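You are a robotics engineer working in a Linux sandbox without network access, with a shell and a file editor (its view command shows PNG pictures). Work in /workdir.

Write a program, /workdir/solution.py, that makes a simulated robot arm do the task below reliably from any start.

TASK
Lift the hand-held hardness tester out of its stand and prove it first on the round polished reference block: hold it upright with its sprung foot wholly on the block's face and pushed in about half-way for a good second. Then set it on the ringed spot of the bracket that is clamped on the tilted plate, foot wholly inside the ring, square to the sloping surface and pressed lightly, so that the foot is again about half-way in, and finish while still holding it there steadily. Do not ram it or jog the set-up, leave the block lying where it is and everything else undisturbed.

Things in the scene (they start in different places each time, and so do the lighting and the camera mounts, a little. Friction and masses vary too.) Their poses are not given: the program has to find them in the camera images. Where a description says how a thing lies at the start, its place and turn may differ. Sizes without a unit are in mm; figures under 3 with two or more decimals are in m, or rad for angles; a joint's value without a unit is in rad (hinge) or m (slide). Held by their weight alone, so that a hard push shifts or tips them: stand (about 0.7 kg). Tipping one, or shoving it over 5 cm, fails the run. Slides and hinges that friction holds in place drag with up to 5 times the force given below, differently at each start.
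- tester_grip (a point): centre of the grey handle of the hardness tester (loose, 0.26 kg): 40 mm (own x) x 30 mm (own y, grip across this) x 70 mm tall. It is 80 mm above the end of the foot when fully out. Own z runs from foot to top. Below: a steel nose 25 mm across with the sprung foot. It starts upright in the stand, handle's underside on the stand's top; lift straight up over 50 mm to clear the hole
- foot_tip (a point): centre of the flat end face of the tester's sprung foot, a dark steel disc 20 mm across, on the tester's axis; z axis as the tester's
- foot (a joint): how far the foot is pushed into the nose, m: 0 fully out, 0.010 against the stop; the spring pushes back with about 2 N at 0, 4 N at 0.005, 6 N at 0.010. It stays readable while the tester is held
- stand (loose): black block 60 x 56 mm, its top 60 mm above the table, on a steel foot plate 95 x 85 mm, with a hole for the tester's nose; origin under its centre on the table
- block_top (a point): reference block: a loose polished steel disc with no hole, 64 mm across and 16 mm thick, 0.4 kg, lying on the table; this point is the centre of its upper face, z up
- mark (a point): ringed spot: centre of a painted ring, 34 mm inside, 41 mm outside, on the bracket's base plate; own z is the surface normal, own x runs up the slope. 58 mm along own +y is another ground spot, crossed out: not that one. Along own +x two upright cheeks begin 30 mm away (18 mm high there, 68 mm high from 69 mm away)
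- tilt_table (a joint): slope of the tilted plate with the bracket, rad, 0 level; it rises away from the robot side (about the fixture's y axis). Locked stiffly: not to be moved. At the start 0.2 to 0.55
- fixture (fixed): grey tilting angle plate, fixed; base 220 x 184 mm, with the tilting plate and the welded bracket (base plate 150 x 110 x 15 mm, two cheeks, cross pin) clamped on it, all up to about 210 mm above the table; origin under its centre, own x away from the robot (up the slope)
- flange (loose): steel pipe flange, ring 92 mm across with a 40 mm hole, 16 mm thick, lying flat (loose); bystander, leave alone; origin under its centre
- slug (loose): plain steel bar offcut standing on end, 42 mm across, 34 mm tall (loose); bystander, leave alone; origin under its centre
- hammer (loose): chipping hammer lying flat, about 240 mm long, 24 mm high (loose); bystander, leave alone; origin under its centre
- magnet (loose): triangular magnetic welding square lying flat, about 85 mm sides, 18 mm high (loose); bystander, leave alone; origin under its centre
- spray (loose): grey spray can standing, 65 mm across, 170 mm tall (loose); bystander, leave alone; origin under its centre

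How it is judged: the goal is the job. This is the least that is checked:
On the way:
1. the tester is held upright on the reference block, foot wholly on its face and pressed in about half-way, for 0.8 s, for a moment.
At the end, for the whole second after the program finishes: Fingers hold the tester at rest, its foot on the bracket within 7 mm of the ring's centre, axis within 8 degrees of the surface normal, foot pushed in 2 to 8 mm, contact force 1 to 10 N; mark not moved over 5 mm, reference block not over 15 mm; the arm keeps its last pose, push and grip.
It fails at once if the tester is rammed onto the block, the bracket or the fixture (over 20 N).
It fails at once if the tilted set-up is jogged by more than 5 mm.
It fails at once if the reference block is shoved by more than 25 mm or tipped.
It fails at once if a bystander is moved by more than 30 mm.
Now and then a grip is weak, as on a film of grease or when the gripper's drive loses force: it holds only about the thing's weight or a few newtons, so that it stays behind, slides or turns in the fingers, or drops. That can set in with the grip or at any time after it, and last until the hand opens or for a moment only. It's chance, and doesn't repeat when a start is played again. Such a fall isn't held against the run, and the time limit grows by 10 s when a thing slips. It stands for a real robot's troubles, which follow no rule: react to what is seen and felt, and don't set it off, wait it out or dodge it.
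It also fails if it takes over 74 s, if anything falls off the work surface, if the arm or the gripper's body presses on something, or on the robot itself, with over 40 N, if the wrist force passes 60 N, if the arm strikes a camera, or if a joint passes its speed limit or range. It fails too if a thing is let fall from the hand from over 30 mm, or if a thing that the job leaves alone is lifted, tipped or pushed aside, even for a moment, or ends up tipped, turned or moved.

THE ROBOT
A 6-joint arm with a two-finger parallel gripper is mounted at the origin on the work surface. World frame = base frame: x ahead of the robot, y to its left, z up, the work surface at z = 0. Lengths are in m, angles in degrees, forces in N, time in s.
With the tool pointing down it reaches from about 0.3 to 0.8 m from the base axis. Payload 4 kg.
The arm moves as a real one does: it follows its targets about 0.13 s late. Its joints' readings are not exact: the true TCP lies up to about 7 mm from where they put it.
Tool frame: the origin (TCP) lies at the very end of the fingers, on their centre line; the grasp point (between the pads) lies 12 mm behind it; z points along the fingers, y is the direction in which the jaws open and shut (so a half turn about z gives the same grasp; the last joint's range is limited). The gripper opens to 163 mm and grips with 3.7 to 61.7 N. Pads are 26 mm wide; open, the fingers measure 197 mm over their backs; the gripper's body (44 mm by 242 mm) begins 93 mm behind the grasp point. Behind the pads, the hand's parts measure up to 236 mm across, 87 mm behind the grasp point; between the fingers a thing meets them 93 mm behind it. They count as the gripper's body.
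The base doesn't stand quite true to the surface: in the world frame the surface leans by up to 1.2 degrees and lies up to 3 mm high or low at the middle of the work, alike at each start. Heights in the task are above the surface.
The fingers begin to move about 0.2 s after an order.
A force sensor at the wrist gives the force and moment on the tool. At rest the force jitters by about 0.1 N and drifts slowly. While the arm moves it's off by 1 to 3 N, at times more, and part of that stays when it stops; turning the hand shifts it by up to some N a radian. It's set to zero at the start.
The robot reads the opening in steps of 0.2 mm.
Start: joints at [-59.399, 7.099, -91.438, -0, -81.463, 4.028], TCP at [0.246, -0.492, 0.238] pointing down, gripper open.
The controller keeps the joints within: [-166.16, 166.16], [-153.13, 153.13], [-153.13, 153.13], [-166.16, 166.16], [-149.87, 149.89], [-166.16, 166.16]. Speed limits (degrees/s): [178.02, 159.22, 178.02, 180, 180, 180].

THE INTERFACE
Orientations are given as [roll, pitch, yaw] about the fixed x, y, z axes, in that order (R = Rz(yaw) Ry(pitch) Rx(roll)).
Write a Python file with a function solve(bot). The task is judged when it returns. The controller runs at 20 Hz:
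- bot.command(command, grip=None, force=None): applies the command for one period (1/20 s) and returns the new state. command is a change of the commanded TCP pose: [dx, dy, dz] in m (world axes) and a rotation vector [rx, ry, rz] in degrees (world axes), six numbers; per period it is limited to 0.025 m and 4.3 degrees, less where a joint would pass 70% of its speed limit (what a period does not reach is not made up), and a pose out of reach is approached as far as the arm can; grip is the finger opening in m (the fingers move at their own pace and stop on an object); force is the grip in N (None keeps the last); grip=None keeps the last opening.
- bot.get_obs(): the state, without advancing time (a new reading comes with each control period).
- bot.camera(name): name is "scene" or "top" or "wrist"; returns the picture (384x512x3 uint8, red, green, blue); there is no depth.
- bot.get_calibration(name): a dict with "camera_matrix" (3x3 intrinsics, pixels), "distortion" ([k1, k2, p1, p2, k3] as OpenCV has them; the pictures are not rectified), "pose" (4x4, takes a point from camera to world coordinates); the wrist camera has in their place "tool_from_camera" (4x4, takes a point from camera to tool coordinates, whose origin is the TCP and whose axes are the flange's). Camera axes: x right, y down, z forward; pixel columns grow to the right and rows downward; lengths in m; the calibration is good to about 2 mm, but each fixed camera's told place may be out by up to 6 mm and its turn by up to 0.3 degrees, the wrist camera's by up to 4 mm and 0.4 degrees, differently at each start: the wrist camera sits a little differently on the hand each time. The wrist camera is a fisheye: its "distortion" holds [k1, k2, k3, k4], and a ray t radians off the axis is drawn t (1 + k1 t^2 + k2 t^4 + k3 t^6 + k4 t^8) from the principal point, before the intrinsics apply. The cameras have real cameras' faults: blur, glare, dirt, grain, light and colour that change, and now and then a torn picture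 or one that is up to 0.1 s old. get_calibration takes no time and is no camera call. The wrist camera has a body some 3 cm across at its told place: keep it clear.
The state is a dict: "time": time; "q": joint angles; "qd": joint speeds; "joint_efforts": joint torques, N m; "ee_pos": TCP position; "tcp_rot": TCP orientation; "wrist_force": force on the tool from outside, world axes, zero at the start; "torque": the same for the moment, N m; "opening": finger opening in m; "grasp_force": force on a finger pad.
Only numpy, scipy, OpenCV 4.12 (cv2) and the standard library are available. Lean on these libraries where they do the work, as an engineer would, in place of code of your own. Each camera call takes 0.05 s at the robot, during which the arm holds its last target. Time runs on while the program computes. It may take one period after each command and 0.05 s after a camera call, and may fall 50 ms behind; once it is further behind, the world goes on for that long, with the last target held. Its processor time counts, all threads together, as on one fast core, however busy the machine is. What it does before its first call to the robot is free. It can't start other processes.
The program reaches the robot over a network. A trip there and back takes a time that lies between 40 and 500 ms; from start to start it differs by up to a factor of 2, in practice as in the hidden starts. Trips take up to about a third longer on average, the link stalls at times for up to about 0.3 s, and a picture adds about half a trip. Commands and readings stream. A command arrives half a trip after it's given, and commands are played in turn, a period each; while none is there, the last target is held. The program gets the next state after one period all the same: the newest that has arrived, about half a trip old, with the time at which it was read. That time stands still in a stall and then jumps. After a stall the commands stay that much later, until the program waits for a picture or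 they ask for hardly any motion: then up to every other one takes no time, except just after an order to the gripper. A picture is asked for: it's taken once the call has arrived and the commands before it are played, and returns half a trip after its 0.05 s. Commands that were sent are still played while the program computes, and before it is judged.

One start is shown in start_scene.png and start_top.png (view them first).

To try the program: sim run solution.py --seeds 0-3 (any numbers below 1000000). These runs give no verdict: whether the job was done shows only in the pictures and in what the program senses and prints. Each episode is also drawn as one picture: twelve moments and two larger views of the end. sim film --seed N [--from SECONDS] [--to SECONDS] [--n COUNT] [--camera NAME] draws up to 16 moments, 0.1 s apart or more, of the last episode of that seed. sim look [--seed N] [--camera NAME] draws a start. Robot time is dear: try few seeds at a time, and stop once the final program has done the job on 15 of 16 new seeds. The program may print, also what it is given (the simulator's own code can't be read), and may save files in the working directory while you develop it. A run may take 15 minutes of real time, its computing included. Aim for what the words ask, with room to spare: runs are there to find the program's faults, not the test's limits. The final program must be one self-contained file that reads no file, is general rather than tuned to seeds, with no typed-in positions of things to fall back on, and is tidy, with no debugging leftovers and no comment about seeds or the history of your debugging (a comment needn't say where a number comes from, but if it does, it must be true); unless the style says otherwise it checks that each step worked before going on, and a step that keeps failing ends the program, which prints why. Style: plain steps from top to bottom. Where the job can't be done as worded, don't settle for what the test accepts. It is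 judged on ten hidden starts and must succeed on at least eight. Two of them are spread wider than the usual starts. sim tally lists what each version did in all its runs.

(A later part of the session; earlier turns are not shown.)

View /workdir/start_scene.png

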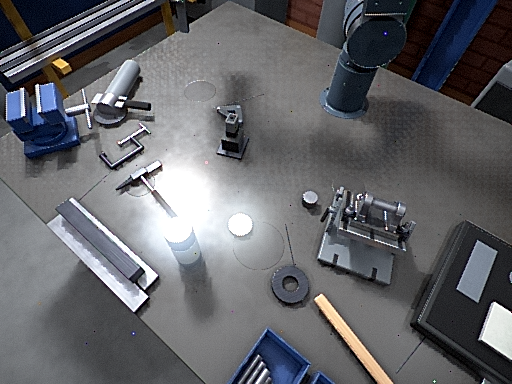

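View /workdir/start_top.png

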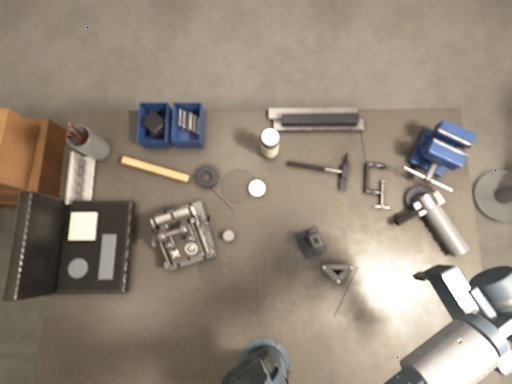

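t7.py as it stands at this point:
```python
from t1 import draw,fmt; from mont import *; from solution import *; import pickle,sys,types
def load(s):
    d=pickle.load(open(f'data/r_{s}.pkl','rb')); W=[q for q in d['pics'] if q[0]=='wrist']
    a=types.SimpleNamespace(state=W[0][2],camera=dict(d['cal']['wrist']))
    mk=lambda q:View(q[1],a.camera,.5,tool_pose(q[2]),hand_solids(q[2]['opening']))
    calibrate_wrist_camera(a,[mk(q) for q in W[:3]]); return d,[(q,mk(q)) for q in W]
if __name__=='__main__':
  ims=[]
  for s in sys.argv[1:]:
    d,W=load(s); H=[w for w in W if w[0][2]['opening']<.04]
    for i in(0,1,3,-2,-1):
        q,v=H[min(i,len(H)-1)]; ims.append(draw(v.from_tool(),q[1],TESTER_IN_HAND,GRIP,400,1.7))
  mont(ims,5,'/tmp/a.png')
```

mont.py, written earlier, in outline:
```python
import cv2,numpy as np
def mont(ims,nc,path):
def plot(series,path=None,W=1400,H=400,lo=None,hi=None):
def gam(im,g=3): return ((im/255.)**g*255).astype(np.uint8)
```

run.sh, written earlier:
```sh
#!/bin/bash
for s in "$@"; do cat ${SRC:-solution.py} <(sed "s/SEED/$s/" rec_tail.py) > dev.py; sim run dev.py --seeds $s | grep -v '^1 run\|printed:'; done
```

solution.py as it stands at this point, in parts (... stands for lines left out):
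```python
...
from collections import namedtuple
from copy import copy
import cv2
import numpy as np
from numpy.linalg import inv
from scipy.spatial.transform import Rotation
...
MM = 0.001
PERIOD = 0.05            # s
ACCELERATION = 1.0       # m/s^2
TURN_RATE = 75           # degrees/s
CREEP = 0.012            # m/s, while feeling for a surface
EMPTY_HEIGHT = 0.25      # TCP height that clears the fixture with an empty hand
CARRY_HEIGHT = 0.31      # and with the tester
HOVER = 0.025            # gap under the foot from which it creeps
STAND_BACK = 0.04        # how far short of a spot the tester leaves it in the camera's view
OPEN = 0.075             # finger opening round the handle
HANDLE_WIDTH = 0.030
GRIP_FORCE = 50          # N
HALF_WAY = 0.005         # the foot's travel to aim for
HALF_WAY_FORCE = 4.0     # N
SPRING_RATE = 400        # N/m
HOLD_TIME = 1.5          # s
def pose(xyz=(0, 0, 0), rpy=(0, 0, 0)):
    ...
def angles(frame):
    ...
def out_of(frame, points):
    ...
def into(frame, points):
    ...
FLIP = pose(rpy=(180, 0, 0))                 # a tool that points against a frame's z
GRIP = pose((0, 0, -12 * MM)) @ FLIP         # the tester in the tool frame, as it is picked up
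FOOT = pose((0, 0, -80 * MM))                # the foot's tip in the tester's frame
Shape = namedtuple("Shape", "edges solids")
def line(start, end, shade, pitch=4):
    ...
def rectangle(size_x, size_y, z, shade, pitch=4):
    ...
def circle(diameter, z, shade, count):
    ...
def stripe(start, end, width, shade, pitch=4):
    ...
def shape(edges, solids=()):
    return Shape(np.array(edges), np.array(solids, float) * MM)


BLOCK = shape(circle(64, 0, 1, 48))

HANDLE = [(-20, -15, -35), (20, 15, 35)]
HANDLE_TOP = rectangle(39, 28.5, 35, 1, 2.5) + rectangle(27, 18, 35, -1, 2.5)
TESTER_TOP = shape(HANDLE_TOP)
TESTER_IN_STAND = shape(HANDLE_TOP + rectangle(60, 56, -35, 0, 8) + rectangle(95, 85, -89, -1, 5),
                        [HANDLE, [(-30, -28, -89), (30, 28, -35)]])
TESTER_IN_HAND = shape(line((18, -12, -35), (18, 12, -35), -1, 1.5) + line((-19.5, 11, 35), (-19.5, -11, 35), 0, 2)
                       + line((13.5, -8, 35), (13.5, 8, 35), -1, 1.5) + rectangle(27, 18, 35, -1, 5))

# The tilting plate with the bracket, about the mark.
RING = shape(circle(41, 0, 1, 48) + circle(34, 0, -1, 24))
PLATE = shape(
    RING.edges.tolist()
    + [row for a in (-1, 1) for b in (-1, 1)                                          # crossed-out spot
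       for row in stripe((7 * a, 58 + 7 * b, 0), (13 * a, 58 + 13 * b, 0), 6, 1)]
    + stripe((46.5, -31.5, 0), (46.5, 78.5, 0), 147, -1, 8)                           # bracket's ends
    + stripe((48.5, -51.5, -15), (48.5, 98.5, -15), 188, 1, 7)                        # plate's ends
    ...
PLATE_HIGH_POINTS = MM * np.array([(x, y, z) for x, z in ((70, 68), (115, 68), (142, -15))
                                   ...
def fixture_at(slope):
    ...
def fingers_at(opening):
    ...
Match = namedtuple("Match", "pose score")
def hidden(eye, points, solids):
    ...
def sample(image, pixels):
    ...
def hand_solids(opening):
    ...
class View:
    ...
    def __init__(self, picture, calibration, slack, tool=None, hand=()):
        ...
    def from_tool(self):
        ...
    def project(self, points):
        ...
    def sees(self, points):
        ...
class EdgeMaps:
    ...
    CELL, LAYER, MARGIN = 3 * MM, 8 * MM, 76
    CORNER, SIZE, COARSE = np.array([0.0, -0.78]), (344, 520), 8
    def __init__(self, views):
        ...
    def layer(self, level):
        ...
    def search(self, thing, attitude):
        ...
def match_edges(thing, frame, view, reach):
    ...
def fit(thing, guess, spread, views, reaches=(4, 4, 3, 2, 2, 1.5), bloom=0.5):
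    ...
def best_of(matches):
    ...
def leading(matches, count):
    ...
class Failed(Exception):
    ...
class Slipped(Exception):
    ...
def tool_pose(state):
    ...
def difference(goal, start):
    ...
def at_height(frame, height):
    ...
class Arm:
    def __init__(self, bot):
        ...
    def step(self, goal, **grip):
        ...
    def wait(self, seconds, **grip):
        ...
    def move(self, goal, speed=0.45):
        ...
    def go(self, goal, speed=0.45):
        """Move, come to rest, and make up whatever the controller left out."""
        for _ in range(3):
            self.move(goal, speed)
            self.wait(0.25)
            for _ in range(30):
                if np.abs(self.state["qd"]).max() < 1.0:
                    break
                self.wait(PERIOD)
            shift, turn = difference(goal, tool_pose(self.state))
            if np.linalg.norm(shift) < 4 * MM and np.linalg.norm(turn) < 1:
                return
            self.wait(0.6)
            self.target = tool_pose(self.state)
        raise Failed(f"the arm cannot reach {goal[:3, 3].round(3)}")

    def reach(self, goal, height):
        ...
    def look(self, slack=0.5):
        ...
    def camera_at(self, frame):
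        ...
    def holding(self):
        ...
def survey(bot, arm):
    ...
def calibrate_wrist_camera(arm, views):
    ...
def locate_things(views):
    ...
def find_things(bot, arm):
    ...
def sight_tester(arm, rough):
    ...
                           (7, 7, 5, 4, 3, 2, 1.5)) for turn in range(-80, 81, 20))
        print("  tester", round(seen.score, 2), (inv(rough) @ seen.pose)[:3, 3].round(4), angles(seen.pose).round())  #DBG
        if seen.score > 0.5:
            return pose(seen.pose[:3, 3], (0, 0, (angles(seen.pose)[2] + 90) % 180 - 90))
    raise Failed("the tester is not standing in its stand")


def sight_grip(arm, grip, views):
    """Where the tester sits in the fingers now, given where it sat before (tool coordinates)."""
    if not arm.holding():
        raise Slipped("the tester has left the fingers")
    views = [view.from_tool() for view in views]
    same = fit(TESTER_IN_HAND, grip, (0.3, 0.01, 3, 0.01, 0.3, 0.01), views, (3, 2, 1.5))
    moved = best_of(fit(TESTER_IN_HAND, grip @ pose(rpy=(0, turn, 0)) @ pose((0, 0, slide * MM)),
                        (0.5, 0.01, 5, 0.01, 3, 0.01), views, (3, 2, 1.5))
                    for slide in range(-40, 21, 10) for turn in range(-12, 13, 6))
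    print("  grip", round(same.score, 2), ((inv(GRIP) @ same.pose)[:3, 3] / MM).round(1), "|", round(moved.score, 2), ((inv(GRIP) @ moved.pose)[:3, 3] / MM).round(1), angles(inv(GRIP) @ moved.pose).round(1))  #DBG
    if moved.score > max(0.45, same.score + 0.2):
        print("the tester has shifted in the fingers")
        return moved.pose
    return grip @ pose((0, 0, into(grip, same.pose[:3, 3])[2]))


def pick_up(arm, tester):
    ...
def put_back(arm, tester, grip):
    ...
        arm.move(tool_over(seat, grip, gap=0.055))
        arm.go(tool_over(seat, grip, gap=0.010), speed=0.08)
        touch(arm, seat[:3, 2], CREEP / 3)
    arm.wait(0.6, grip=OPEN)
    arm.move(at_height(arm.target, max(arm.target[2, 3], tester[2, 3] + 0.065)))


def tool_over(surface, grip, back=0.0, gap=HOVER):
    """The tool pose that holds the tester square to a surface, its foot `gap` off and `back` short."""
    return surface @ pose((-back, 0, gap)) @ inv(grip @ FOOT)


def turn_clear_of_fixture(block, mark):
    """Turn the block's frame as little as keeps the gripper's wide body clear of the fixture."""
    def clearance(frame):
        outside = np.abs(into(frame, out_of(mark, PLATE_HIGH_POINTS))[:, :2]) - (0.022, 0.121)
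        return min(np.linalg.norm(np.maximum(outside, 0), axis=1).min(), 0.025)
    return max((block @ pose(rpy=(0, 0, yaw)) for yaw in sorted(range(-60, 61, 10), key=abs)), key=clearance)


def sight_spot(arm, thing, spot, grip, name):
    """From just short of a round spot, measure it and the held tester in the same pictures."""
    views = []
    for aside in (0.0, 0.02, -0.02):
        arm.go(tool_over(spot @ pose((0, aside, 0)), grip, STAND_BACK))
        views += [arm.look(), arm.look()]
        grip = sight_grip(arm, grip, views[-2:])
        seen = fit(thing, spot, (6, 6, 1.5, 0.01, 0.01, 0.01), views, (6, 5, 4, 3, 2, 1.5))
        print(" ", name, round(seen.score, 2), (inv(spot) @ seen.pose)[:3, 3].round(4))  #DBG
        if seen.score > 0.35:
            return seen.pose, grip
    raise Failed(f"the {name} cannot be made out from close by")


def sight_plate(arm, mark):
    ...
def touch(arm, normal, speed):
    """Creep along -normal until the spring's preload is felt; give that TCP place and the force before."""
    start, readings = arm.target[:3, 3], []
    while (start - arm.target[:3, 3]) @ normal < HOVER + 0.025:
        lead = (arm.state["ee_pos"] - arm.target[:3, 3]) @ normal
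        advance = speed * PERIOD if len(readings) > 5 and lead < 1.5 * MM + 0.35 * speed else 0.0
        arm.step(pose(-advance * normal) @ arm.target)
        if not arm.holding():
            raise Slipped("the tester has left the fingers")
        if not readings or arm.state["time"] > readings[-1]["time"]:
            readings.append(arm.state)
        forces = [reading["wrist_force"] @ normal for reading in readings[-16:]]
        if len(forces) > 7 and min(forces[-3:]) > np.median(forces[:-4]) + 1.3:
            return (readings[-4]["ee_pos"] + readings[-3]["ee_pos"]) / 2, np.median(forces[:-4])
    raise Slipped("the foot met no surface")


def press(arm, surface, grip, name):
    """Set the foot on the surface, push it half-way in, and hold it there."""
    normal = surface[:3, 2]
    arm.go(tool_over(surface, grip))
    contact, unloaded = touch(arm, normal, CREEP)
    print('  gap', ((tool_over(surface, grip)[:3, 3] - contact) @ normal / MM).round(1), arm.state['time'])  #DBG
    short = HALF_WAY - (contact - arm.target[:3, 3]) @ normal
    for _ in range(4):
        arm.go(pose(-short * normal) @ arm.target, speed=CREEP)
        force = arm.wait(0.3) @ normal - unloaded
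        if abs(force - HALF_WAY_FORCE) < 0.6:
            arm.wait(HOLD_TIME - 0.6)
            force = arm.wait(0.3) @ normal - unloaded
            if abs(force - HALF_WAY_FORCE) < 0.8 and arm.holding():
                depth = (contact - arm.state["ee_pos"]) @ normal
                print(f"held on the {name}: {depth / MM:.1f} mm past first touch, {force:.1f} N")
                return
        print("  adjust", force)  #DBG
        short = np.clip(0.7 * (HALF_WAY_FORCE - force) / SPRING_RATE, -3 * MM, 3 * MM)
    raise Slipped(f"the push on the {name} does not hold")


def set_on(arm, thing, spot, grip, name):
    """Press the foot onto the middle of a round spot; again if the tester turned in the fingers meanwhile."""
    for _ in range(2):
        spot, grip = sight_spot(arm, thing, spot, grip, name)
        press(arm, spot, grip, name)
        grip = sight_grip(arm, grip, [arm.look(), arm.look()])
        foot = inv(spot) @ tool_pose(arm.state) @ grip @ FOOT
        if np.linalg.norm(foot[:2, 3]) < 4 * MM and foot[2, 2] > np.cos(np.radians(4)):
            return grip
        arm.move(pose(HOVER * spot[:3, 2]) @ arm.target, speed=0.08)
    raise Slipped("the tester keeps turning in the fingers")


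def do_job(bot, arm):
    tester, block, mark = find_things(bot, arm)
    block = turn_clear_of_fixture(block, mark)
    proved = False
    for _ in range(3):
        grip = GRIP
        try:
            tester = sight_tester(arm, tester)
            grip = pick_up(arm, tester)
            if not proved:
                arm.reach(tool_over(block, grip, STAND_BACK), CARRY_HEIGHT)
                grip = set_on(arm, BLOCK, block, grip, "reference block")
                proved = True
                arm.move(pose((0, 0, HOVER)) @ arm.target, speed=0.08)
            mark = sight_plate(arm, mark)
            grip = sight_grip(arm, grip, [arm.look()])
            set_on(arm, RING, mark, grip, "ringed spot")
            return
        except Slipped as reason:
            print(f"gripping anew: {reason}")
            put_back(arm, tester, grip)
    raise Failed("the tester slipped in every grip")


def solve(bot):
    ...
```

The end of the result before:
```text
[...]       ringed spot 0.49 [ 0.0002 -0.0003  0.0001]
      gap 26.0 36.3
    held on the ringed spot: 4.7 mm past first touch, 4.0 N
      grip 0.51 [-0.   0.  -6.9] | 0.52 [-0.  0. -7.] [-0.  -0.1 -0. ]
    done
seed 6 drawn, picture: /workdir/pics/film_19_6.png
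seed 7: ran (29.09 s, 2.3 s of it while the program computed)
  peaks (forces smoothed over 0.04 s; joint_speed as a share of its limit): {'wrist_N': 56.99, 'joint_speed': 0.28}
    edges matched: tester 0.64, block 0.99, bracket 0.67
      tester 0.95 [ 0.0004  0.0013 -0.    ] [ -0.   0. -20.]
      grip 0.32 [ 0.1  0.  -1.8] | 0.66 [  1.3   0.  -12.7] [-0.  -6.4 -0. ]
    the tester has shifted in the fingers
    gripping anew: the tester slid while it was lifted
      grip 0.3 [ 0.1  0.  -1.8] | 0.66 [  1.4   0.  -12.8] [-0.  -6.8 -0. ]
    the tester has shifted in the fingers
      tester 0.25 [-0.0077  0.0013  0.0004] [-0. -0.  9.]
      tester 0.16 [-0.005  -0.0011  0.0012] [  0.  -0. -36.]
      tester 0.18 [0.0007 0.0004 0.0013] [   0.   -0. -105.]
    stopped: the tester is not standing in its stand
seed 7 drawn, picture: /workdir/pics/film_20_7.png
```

```bash
cd /workdir; python3 t7.py 7 3 6 4; python3 -c "
from mont import *; import pickle
L=pickle.load(open('data/r_7.pkl','rb'))['log']
for l in L[::2]:
  o=l[2]
  if 17<o['time']<24: print(round(o['time'],2),(o['ee_pos']*1e3).round(1),o['wrist_force'].round(1),round(o['opening'],4))
"; sim film --seed 7 --from 15 --to 28 --n 8 --camera wrist
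```

View /tmp/a.png

View /workdir/pics/film_20_7.png

```text
17.1 [513.3   6.9 146.4] [-0.3  0.8 -3.1] 0.0299
17.2 [511.9   8.7 149.5] [-0.4  0.1 -0.6] 0.0299
17.29 [517.4   7.9 149.1] [ 2.  -0.8 -0.6] 0.0299
17.4 [516.3   7.3 145. ] [-0.3 -0.1 -2.2] 0.0299
17.5 [513.9   7.1 142.5] [-1.  -0.2 -3.5] 0.0299
17.6 [514.7   6.8 138.3] [-0.3 -0.3 -1.7] 0.0299
17.68 [515.    6.6 133.2] [ 0.3 -0.7 -1.6] 0.0299
17.8 [514.6   6.2 122.3] [0.5 0.7 0.9] 0.0299
17.89 [514.6   6.  115.3] [0.1 0.5 3. ] 0.0299
17.98 [516.2   5.7 112.2] [ 4.6 -7.4 53.8] 0.0299
18.1 [519.1   5.5 110.9] [ 5.6 -6.1 49.2] 0.0299
18.2 [520.    5.4 110.2] [ 5.6 -8.2 50.3] 0.0299
18.28 [520.2   5.3 110.1] [ 5.1 -7.7 49.8] 0.0299
18.38 [520.2   5.3 110.1] [ 4.9 -7.6 49.2] 0.0299
18.5 [520.2   5.3 110.1] [ 4.9 -7.8 49.1] 0.0299
18.6 [520.2   5.3 110.1] [ 4.9 -7.7 49. ] 0.0299
18.68 [520.2   5.3 110.1] [ 4.8 -7.7 49. ] 0.0299
18.8 [520.2   5.3 110.1] [ 4.9 -7.6 49.1] 0.0299
18.89 [520.2   5.3 110.1] [ 4.8 -7.7 49.2] 0.0299
19.0 [520.2   5.3 110.1] [ 4.7 -7.8 49. ] 0.0299
19.07 [520.2   5.3 109.9] [ 5.5 -8.1 53.3] 0.0299
19.19 [520.4   5.2 108.1] [11.9 -4.9 54. ] 0.0299
19.28 [516.6   5.4 103.2] [-0.7 -0.8 -1.7] 0.0299
19.4 [508.9   5.5  95.2] [-1.5 -0.2 -3. ] 0.0299
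19.48 [508.3   5.4  94.5] [ 0.1  0.3 -2. ] 0.0299
19.59 [508.2   5.4  94.5] [ 1.1  0.4 -2.2] 0.0299
19.7 [507.9   5.6  94.5] [ 1.  -0.4 -2.4] 0.0299
19.79 [507.7   5.9  94.5] [ 0.8 -0.5 -2.5] 0.0299
19.88 [507.7   6.2  94.6] [ 0.9  0.1 -2.6] 0.0299
19.98 [508.    6.5  95. ] [-0.1 -0.1 -2.4] 0.0299
20.1 [508.3   6.7  95.3] [-0.3  0.2 -2.2] 0.0299
20.2 [508.5   6.7  95.6] [-0.2  0.4 -2.2] 0.0299
20.3 [508.8   6.7  96.2] [-1.   0.3 -2.4] 0.0299
20.4 [510.7   6.8  98.7] [-1.8  0.9 -3.4] 0.0299
20.49 [514.    7.  102.6] [-1.3 -0.1 -1.8] 0.0299
20.6 [516.    7.1 105. ] [ 0.1 -0.1 -1.7] 0.0299
20.69 [516.    7.1 105. ] [-0.3  0.1 -2.2] 0.0299
20.8 [516.    7.1 105. ] [-0.1  0.1 -2.1] 0.0299
20.9 [516.    6.9 105. ] [-0.3  0.3 -2.2] 0.0299
21.0 [516.    6.8 105. ] [-0.2  0.3 -2.2] 0.0299
21.07 [516.    6.8 105. ] [-0.4  0.1 -2.2] 0.0299
21.2 [516.    6.7 105. ] [-0.4  0.  -2.2] 0.0299
21.3 [516.    6.7 105. ] [-0.3  0.1 -2.2] 0.0299
21.4 [516.3   6.7 104.6] [-0.2  0.1 -2.2] 0.0299
21.49 [516.3   6.6 104.2] [-0.6  0.  -1.9] 0.0299
21.6 [515.9   6.3 103.6] [-0.1  0.3 -1.7] 0.0299
21.68 [516.    6.2 103.3] [0.2 1.1 1.7] 0.0299
21.77 [516.    6.2 103.1] [-0.2  1.3  3.9] 0.0299
21.89 [516.1   6.2 102.9] [-0.6  1.5  8.3] 0.0299
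21.99 [516.1   6.2 102.8] [-0.9  1.7  9.5] 0.0299
22.07 [516.1   6.2 102.8] [-1.   1.7  9.6] 0.0299
22.19 [515.7   6.  101.8] [0.  0.3 0.1] 0.0449
22.3 [515.2   5.9 101.2] [-0.2  0.1  0. ] 0.0657
22.4 [515.2   5.9 101.2] [-0.   0.1  0. ] 0.0738
22.49 [515.2   5.9 101.2] [0. 0. 0.] 0.0748
22.6 [515.2   5.9 101.2] [-0.2  0.1  0.1] 0.0749
22.68 [513.2   5.8 102.3] [ 0.3 -0.4 -1.4] 0.0749
22.8 [511.8   5.9 114.6] [ 0.2  1.  -0.3] 0.0749
22.88 [514.1   5.9 130.1] [-1.1  1.5  0.4] 0.0749
23.0 [516.8   6.  149.9] [-0.7  0.   0.2] 0.0749
23.1 [517.3   6.1 158.2] [-0.3  0.3  0.5] 0.0749
23.19 [516.7   5.9 159.2] [0.7 0.7 0.3] 0.0749
23.29 [513.1   7.2 158.3] [ 0.2 -1.3 -0.6] 0.0749
23.39 [503.3  14.4 156.6] [ 0.3 -0.5  0.1] 0.0749
23.5 [488.6  25.7 156.5] [ 0.3 -0.1 -1.6] 0.0749
23.59 [476.6  35.5 157.3] [0.1 0.5 1.6] 0.0749
23.7 [466.1  44.1 158. ] [-1.   0.4  0. ] 0.0749
23.78 [463.1  47.3 158.3] [-0.8  0.4 -0.3] 0.0749
23.9 [463.5  48.1 157.5] [ 0.   0.1 -0.5] 0.0749
picture: /workdir/pics/part_0_7.png
```

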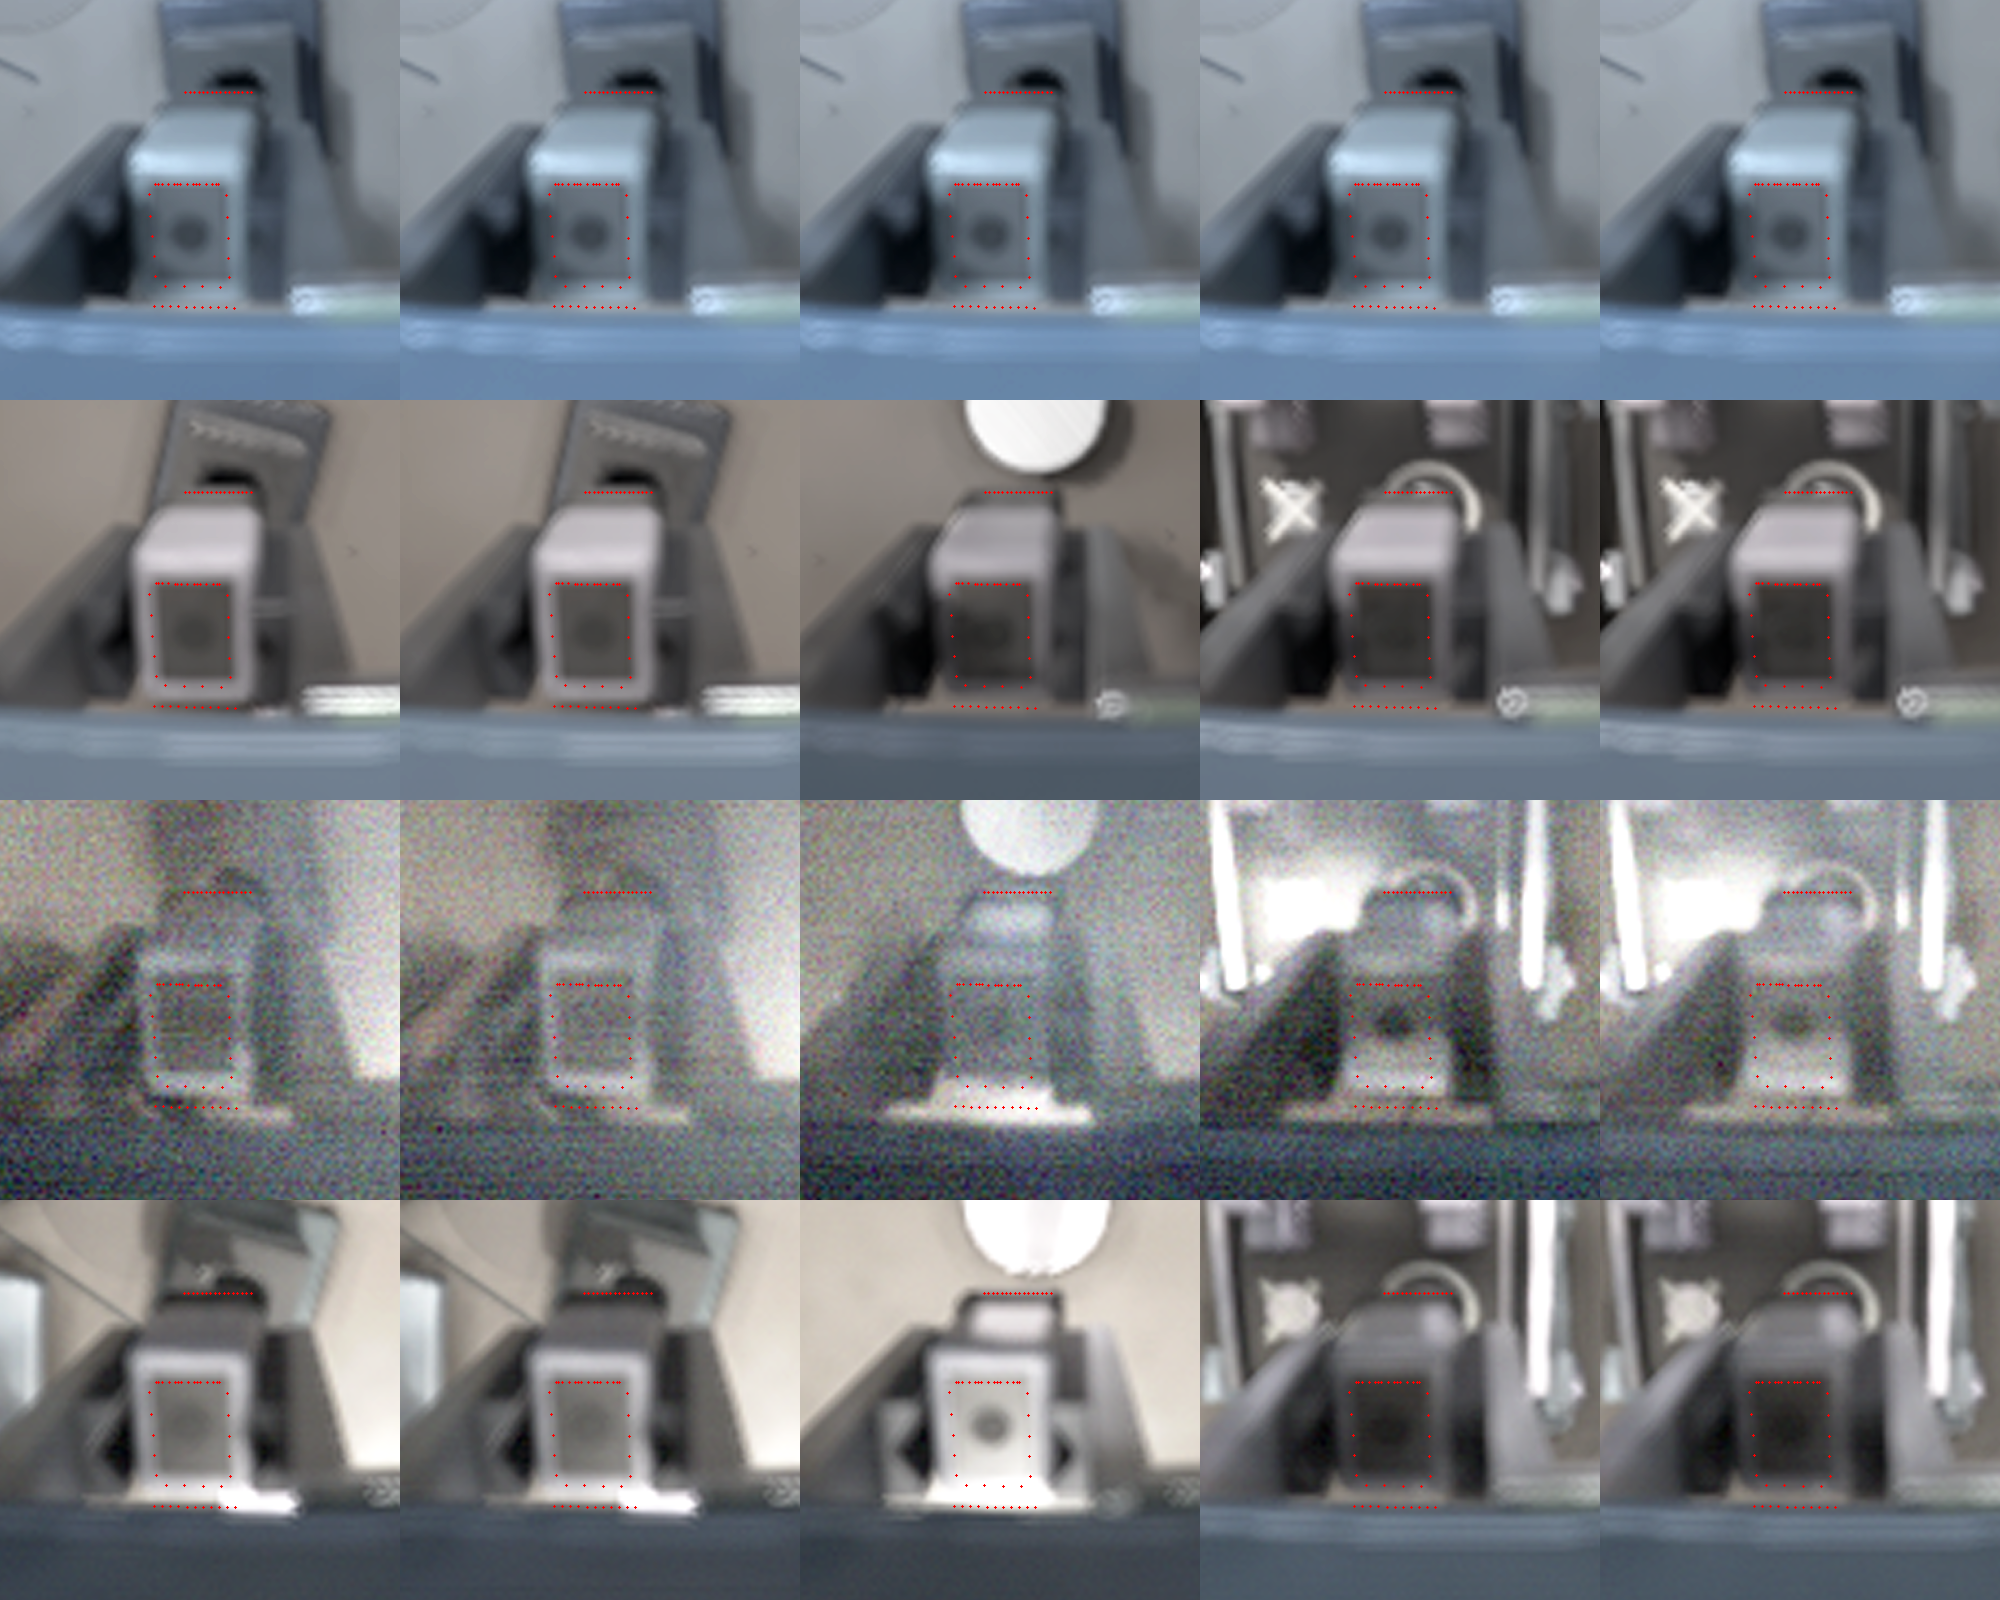

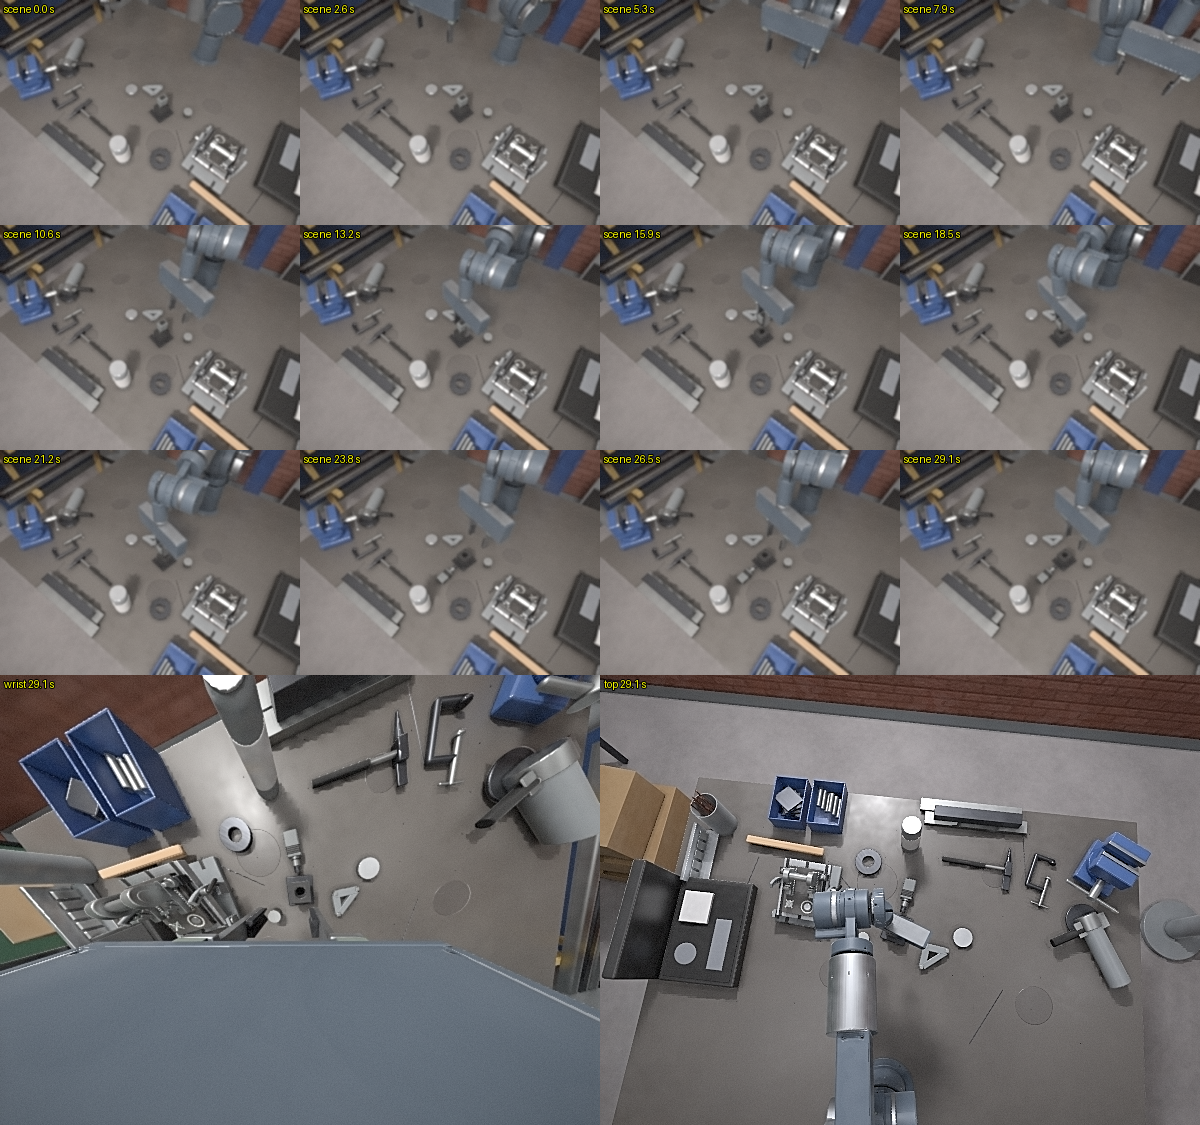

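```bash
cd /workdir; cat > t9.py <<'E'
from t7 import *
def top(a=26,b=17.5,dot=7): return rectangle(a,b,35,-1,2)+circle(dot,35,-1,12)+line((-19.5,11,35),(-19.5,-11,35),0,3)+line((a/2,-8,35),(a/2,8,35),-1,2)
TOP=shape(top()); FULL=shape(top()+line((18,-12,-35),(18,12,-35),-1,1))
def slide(V): return [fit(TOP,GRIP@pose((0,0,z*MM)),(.3,.5,4,.01,.01,.01),V,(3,2,1.5)) for z in range(-40,17,8)]
for s in sys.argv[1:]:
    d,W=load(s); H=[v.from_tool() for q,v in W if .02<q[2]['opening']<.04]; out=[]
    for i in range(0,len(H)-1,2):
        r=slide(H[i:i+2]); z=lambda m:into(GRIP,m.pose[:3,3])[2]*1e3; b=best_of(r); o=best_of([m for m in r if abs(z(m)-z(b))>5])
        out.append('%5.1f %.2f (%3.0f %.2f)'%(z(b),b.score,z(o),o.score))
    print(s,' | '.join(out))
    if len(H)>8:
      for V in([H[2],H[6],H[8]],[H[0],H[2],H[7]]):
        m=best_of(fit(FULL,GRIP@pose(rpy=(0,t,0))@pose((0,0,z*MM)),(1,.5,5,.01,3,.01),V,(3,2,1.5)) for z in range(-40,17,8) for t in range(-12,13,6)); print('     ',fmt(inv(GRIP)@m.pose),round(m.score,2),'foot x %.1f'%((inv(GRIP)@m.pose@FOOT)[0,3]*1e3))
E
python3 t9.py 0 2 11 1 3 4 5 6 7
```

```text
0  -5.6 0.69 (-32 0.31) |  -6.5 0.56 (-24 0.24) |  -7.4 0.45 ( -1 0.24) |  -6.5 0.50 (  7 0.20)
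2  -5.4 0.48 (  6 0.16) |  -5.3 0.53 (-11 0.19) |  -5.4 0.49 (  6 0.24) |  -5.4 0.51 (  6 0.23)
11  -6.8 0.76 (-16 0.19) |  -7.0 0.71 (-16 0.24) |  -6.7 0.60 (-16 0.23) |  -7.1 0.59 (-15 0.24)
1  -3.8 0.57 (-15 0.21) |  -5.1 0.59 (-31 0.24) |  -2.0 0.50 ( 16 0.21) |  -3.2 0.64 (  6 0.21) |  -3.2 0.58 (  6 0.20) |  -3.2 0.64 (  6 0.23) |  -3.2 0.70 (  6 0.22)
      [ 0.6 -0.2 -1.4] [ 0.   0.7 -0. ] 0.64 foot x -0.4
      [ 0.1 -0.  -3.2] [-0.   0.6 -0. ] 0.56 foot x -0.8
3  -3.6 0.90 (-13 0.27) |  -2.1 0.64 ( 18 0.25) |  -2.1 0.65 ( 17 0.23) |  -3.5 0.59 (-13 0.25) |  -3.6 0.54 (-13 0.23) |  -3.4 0.57 (-13 0.22) |  -3.4 0.56 (-13 0.22)
      [  1.4   0.1 -14.1] [-0.  -6.9 -0. ] 0.48 foot x 11.0
      [ 0.2 -0.6 -2.6] [ 0.   0.3 -0. ] 0.56 foot x -0.2
4  -4.6 0.74 (-13 0.34) |  -5.2 0.60 (-37 0.35) |  -5.2 0.62 ( 15 0.26) |  -4.0 0.76 (-15 0.26) |  -5.3 0.58 (-14 0.20) |  -6.2 0.47 ( 14 0.23) |  -5.6 0.45 ( 15 0.23)
      [ 0.9 -0.3 -1.6] [ 0.  1. -0.] 0.78 foot x -0.4
      [ 0.9 -0.2 -1.4] [ 0.  1. -0.] 0.75 foot x -0.4
5  -1.3 0.79 (  5 0.35) |  -1.3 0.76 (-28 0.41) |  -1.0 0.77 (-15 0.21) |  -0.8 0.65 (-12 0.16) |  -1.0 0.62 (  5 0.20) |  -0.8 0.63 (-15 0.13) |  -0.9 0.64 (-14 0.10)
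      [ 0.1 -0.1 -0.6] [-0.   0.4 -0. ] 0.62 foot x -0.5
      [ 0.1 -0.2 -0.7] [ 0.   0.4 -0. ] 0.68 foot x -0.5
6  -7.1 0.58 (-16 0.21) |  -9.0 0.25 (-41 0.13) |  -9.2 0.30 (  7 0.14) |  -7.2 0.26 ( 14 0.12) |  -7.4 0.30 (  7 0.10) |  -7.1 0.37 (  7 0.10) |  -6.8 0.43 (  7 0.13)
      [ 0.1  0.2 -7.3] [-0.  -0.2  0. ] 0.33 foot x 0.3
      [ 0.2 -0.  -6.2] [ 0.   0.6 -0. ] 0.34 foot x -0.6
7  -1.9 0.60 ( 18 0.33) |  -1.9 0.56 ( 17 0.33)
```

```bash
cd /workdir; cat > ed.py <<'E'
s=open('solution.py').read()
def rep(a,b):
    global s
    assert s.count(a)==1,(s.count(a),a)
    s=s.replace(a,b)
def span(a,b,new):
    global s
    i=s.index(a); j=s.index(b,i) if b else len(s); s=s[:i]+new+s[j:]
def save(): open('solution.py','w').write(s)
E
python3 - <<'E'
from ed import *
span("TESTER_IN_HAND =","\n# The tilting",'''HELD_TOP = shape(rectangle(26, 17.5, 35, -1, 2) + line((13, -8, 35), (13, 8, 35), -1, 2) + circle(7, 35, -1, 12)
                 + line((-19.5, 11, 35), (-19.5, -11, 35), 0, 3))
HELD_HANDLE = shape(HELD_TOP.edges.tolist() + line((18, -12, -35), (18, 12, -35), -1, 1))
''')
span("def sight_grip","def tool_over",'''def slide_seen(arm, grip, views):
    """How far the handle's top has moved up the fingers (m) from where `grip` has it."""
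    if not arm.holding():
        raise Slipped("the tester has left the fingers")
    views = [view.from_tool() for view in views]
    seen = best_of(fit(HELD_TOP, grip @ pose((0, 0, z * MM)), (0.3, 0.5, 4, 0.01, 0.01, 0.01), views, (3, 2, 1.5))
                   for z in range(-40, 25, 8))
    print("  slide", round(seen.score, 2), round(into(grip, seen.pose[:3, 3])[2] / MM, 1))  #DBG
    return into(grip, seen.pose[:3, 3])[2] if seen.score > 0.25 else 0.0


def measure_grip(arm):
    """The tester's pose in the tool frame, slide and turn, seen against a changing background."""
    start, views = arm.target, []
    for back in (0.05, 0.035, 0.02):
        arm.go(start @ pose((-back, 0, -0.02)))
        views.append(arm.look().from_tool())
    seen = best_of(fit(HELD_HANDLE, GRIP @ pose(rpy=(0, turn, 0)) @ pose((0, 0, z * MM)),
                       (1, 0.5, 5, 0.01, 3, 0.01), views, (3, 2, 1.5))
                   for z in range(-40, 25, 8) for turn in range(-18, 19, 6))
    print("  grip", round(seen.score, 2), ((inv(GRIP) @ seen.pose)[:3, 3] / MM).round(1), angles(inv(GRIP) @ seen.pose).round(1))  #DBG
    if seen.score < 0.25:
        raise Slipped("the tester has shifted in the fingers and cannot be made out")
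    return seen.pose


def pick_up(arm, tester):
    """Grip the handle and lift it 60 mm; give the tester's pose in the tool frame."""
    grasp = tester @ inv(GRIP)
    arm.move(pose((0, 0, 0.06)) @ grasp)
    arm.go(grasp, speed=0.15)
    arm.wait(0.7, grip=0.0, force=10)
    arm.wait(0.4, grip=0.0, force=GRIP_FORCE)
    if not arm.holding():
        raise Slipped("the fingers did not close on the handle")
    arm.go(pose((0, 0, 0.06)) @ grasp, speed=0.08)
    return GRIP @ pose((0, 0, slide_seen(arm, GRIP, [arm.look(), arm.look()])))


def put_back(arm, tester, grip):
    """Return the tester to its stand, if it is still held, and open the hand clear of it."""
    if arm.holding():
        seat = tester @ FOOT
        grip = grip @ pose((0, 0, slide_seen(arm, grip, [arm.look(), arm.look()])))
        arm.reach(tool_over(seat, grip, gap=0.058), CARRY_HEIGHT)
        if touch(arm, seat[:3, 2], CREEP, 0.046):
            raise Failed("the tester's nose missed the hole in the stand")
        touch(arm, seat[:3, 2], CREEP / 2, 0.02)
    arm.wait(0.6, grip=OPEN)
    arm.move(at_height(arm.target, max(arm.target[2, 3], tester[2, 3] + 0.065)))


''')
rep('''        arm.go(tool_over(spot @ pose((0, aside, 0)), grip, STAND_BACK))
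        views += [arm.look(), arm.look()]
        grip = sight_grip(arm, grip, views[-2:])
''','''        arm.reach(tool_over(spot @ pose((-STAND_OFF, aside, 0)), grip, STAND_OFF), CARRY_HEIGHT)
        views += [arm.look(), arm.look()]
        if abs(slide_seen(arm, grip, views[-2:])) > SHIFTED:
            print("the tester has shifted in the fingers")
            grip = measure_grip(arm)
'''.replace("arm.reach(tool_over(spot @ pose((-STAND_OFF, aside, 0)), grip, STAND_OFF), CARRY_HEIGHT)","arm.go(tool_over(spot @ pose((-STAND_OFF, aside, 0)), grip, STAND_OFF))"))
span("def tool_over","def turn_clear",'''def tool_over(surface, grip, gap):
    """The tool pose that holds the tester square to a surface with its foot `gap` above it."""
    return surface @ pose((0, 0, gap)) @ inv(grip @ FOOT)


''')
rep("STAND_BACK = 0.04        # how far short of a spot the tester leaves it in the camera's view","STAND_OFF = 0.05         # how far short of a spot, and above it, the tester leaves it in view\nSHIFTED = 0.005          # a slide in the fingers that is more than the measurement's scatter")
span("def touch","        lead =",'''def touch(arm, normal, speed, limit):
    """Creep along -normal until something is felt; give that TCP place and the force before it, or None."""
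    start, readings = arm.target[:3, 3], []
    while (start - arm.target[:3, 3]) @ normal < limit:
''')
rep('''    raise Slipped("the foot met no surface")''','''    return None''')
span("    arm.go(tool_over(surface, grip))","    short = HALF",'''    arm.go(tool_over(surface, grip, HOVER))
    felt = touch(arm, normal, CREEP, 2 * HOVER)
    if not felt:
        raise Failed(f"the foot did not meet the {name}")
    contact, unloaded = felt
    print('  gap', ((tool_over(surface, grip, HOVER)[:3, 3] - contact) @ normal / MM).round(1), arm.state['time'])  #DBG
''')
span("def set_on","def do_job",'''def set_on(arm, thing, spot, grip, name):
    """Press the foot onto the middle of a round spot; again if the tester shifted meanwhile."""
    for _ in range(2):
        spot, grip = sight_spot(arm, thing, spot, grip, name)
        press(arm, spot, grip, name)
        if abs(slide_seen(arm, grip, [arm.look(), arm.look()])) < 1.5 * SHIFTED:
            return grip
        arm.move(pose(HOVER * spot[:3, 2]) @ arm.target, speed=0.08)
    raise Slipped("the tester keeps shifting in the fingers")


''')
rep('''            if not proved:
                arm.reach(tool_over(block, grip, STAND_BACK), CARRY_HEIGHT)''','''            if abs(grip[2, 3] - GRIP[2, 3]) > 12 * MM:
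                raise Slipped("the tester slid while it was lifted")
            if not proved:
                arm.reach(tool_over(block @ pose((-STAND_OFF, 0, 0)), grip, STAND_OFF), CARRY_HEIGHT)''')
rep("            grip = sight_grip(arm, grip, [arm.look()])\n","")
rep('''            self.wait(0.6)
''','''            if np.linalg.norm(self.wait(0.6)) > 15:
                break
''')
save()
E
./run.sh 7 8 9 10 12 13 14 15 | grep -v drawn | cut -c1-130 | sed 's/(forces.*limit)//'
```

```text
seed 7: ran (45.53 s, 2.04 s of it while the program computed)
  peaks : {'wrist_N': 3.61, 'joint_speed': 0.36}
    edges matched: tester 0.64, block 0.99, bracket 0.67
      tester 0.95 [0.0004 0.0013 0.    ] [ -0.   0. -20.]
      slide 0.49 -5.5
      slide 0.55 1.3
      reference block 1.0 [ 0.0013 -0.0003 -0.0001]
      gap 29.5 24.1167
    held on the reference block: 4.6 mm past first touch, 4.2 N
      slide 0.8 1.9
    plate 0.7088013764560674 [  0.9 -13.9  -3.8] [  0.6 -13.4  -3.8] [-0.0009  0.      0.0008]
      slide 0.36 -6.3
    the tester has shifted in the fingers
      grip 0.39 [ 0.9  0.1 -1.9] [-0.   3.9  0. ]
      ringed spot 0.9 [ 0.0001 -0.0005 -0.    ]
      gap 23.5 41.175
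    held on the ringed spot: 4.8 mm past first touch, 4.5 N
      slide 0.45 0.0
    done
seed 8: ran (41.0 s, 1.66 s of it while the program computed)
  peaks : {'wrist_N': 4.15, 'joint_speed': 0.38}
    edges matched: tester 0.62, block 0.97, bracket 0.66
      tester 0.98 [ 0.0033 -0.0023 -0.0016] [  0.   0. -25.]
      slide 0.86 -5.3
      slide 0.85 -0.2
      reference block 1.0 [0.0019 0.0003 0.0002]
      gap 26.9 23.3417
    held on the reference block: 4.8 mm past first touch, 4.1 N
      slide 0.89 0.1
    plate 0.6973452491247829 [  0.4 -20.2  11.7] [  0.7 -21.3  11.1] [-0.0003 -0.0003  0.0004]
      slide 0.76 -0.1
      ringed spot 0.95 [-0.0001 -0.0008  0.0004]
      gap 26.3 37.0
    held on the ringed spot: 4.7 mm past first touch, 3.9 N
      slide 0.77 -0.2
    done
seed 9: ran (40.65 s, 1.77 s of it while the program computed)
  peaks : {'wrist_N': 4.0, 'joint_speed': 0.41}
    edges matched: tester 0.62, block 0.83, bracket 0.58
      tester 0.95 [ 0.0055  0.0023 -0.0031] [ 0.  0. 28.]
      slide 0.48 -6.6
      slide 0.5 2.0
      reference block 0.99 [-0.0023  0.0014  0.0001]
      gap 30.0 23.0917
    held on the reference block: 4.9 mm past first touch, 4.0 N
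      slide 0.55 2.5
    plate 0.7307880247256681 [  0.9 -15.2  10.4] [  0.9 -15.4  10.4] [ 0.0014 -0.0022 -0.0037]
      slide 0.44 1.2
      ringed spot 0.98 [ 0.0006 -0.     -0.0007]
      gap 29.1 36.7167
    held on the ringed spot: 4.9 mm past first touch, 4.3 N
      slide 0.43 0.8
    done
seed 10: ran (42.87 s, 1.86 s of it while the program computed)
  peaks : {'wrist_N': 4.93, 'joint_speed': 0.4}
    edges matched: tester 0.64, block 0.98, bracket 0.67
      tester 0.87 [ 0.0012 -0.0015  0.0003] [-0.  0.  9.]
      slide 0.81 -1.6
      slide 0.69 -0.7
      reference block 1.0 [ 0.0039 -0.0026 -0.    ]
      gap 27.6 24.55
    held on the reference block: 4.8 mm past first touch, 4.2 N
      slide 0.71 -0.3
    plate 0.6023287467241136 [ 0.8 -9.8  0.7] [  0.7 -10.5   0.6] [-0.0015 -0.0004  0.0016]
      slide 0.72 -0.2
      ringed spot 0.82 [ 0.0001 -0.0004  0.0006]
      gap 26.5 38.7083
    held on the ringed spot: 4.8 mm past first touch, 4.1 N
      slide 0.65 0.1
    done
seed 12: ran (43.53 s, 2.0 s of it while the program computed)
  peaks : {'wrist_N': 3.78, 'joint_speed': 0.59}
    edges matched: tester 0.50, block 0.98, bracket 0.75
      tester 0.94 [ 0.0026 -0.0001 -0.0004] [ 0. -0. 49.]
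      slide 0.67 -2.3
      slide 0.69 -1.2
      reference block 1.0 [ 0.0031 -0.0021 -0.0002]
      gap 28.4 24.3667
    held on the reference block: 4.8 mm past first touch, 4.5 N
      slide 0.7 -2.1
    plate 0.7377472990865155 [  1.4 -21.1  15.6] [  1.4 -21.4  15.5] [-0.0016  0.0012 -0.0004]
      slide 0.59 -0.3
      ringed spot 0.98 [ 0.0004 -0.0001 -0.0001]
      gap 26.4 38.575
      adjust 5.073404944026719
    held on the ringed spot: 2.7 mm past first touch, 3.4 N
      slide 0.62 -0.2
    done
seed 13: ran (17.23 s, 3.16 s of it while the program computed)
  peaks : {'wrist_N': 1.14, 'joint_speed': 0.39}
    edges matched: tester 0.61, block 0.96, bracket 0.18
    edges matched: tester 0.62, block 0.98, bracket 0.15
    stopped: the tester, the block and the bracket were not all found
seed 14: ran (42.84 s, 2.2 s of it while the program computed)
  peaks : {'wrist_N': 5.04, 'joint_speed': 0.46}
    edges matched: tester 0.52, block 0.98, bracket 0.63
      tester 0.91 [ 0.0025 -0.0042 -0.0008] [ 0.  0. 31.]
      slide 0.51 -2.1
      slide 0.55 -0.1
      reference block 0.99 [ 0.0005  0.0013 -0.0002]
      gap 27.8 25.6833
    held on the reference block: 4.8 mm past first touch, 4.3 N
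      slide 0.56 0.1
    plate 0.6427154693927992 [  0.5 -29.   13.8] [  0.8 -29.1  13.6] [ 0.0003  0.0004 -0.0015]
      slide 0.43 -1.2
      ringed spot 0.87 [-0.0006  0.0003 -0.0004]
      gap 24.3 38.75
    held on the ringed spot: 4.6 mm past first touch, 4.1 N
      slide 0.43 -0.3
    done
seed 15: ran (42.08 s, 2.0 s of it while the program computed)
  peaks : {'wrist_N': 4.04, 'joint_speed': 0.46}
    edges matched: tester 0.60, block 0.98, bracket 0.54
      tester 0.94 [ 0.0029 -0.0023 -0.0015] [  0.   0. -14.]
      slide 0.82 -3.1
      slide 0.62 -1.0
      reference block 1.0 [0.0003 0.0002 0.    ]
      gap 26.8 24.1333
    held on the reference block: 4.8 mm past first touch, 4.0 N
      slide 0.64 -0.3
    plate 0.7324674178859727 [  0.8 -14.5 -18.8] [  0.6 -14.2 -18.7] [-0.0004 -0.0019 -0.0003]
      slide 0.58 -0.7
      ringed spot 0.98 [ 0.0006 -0.0008 -0.0002]
      gap 24.9 38.05
    held on the ringed spot: 5.1 mm past first touch, 4.3 N
      slide 0.64 -0.6
    done
```

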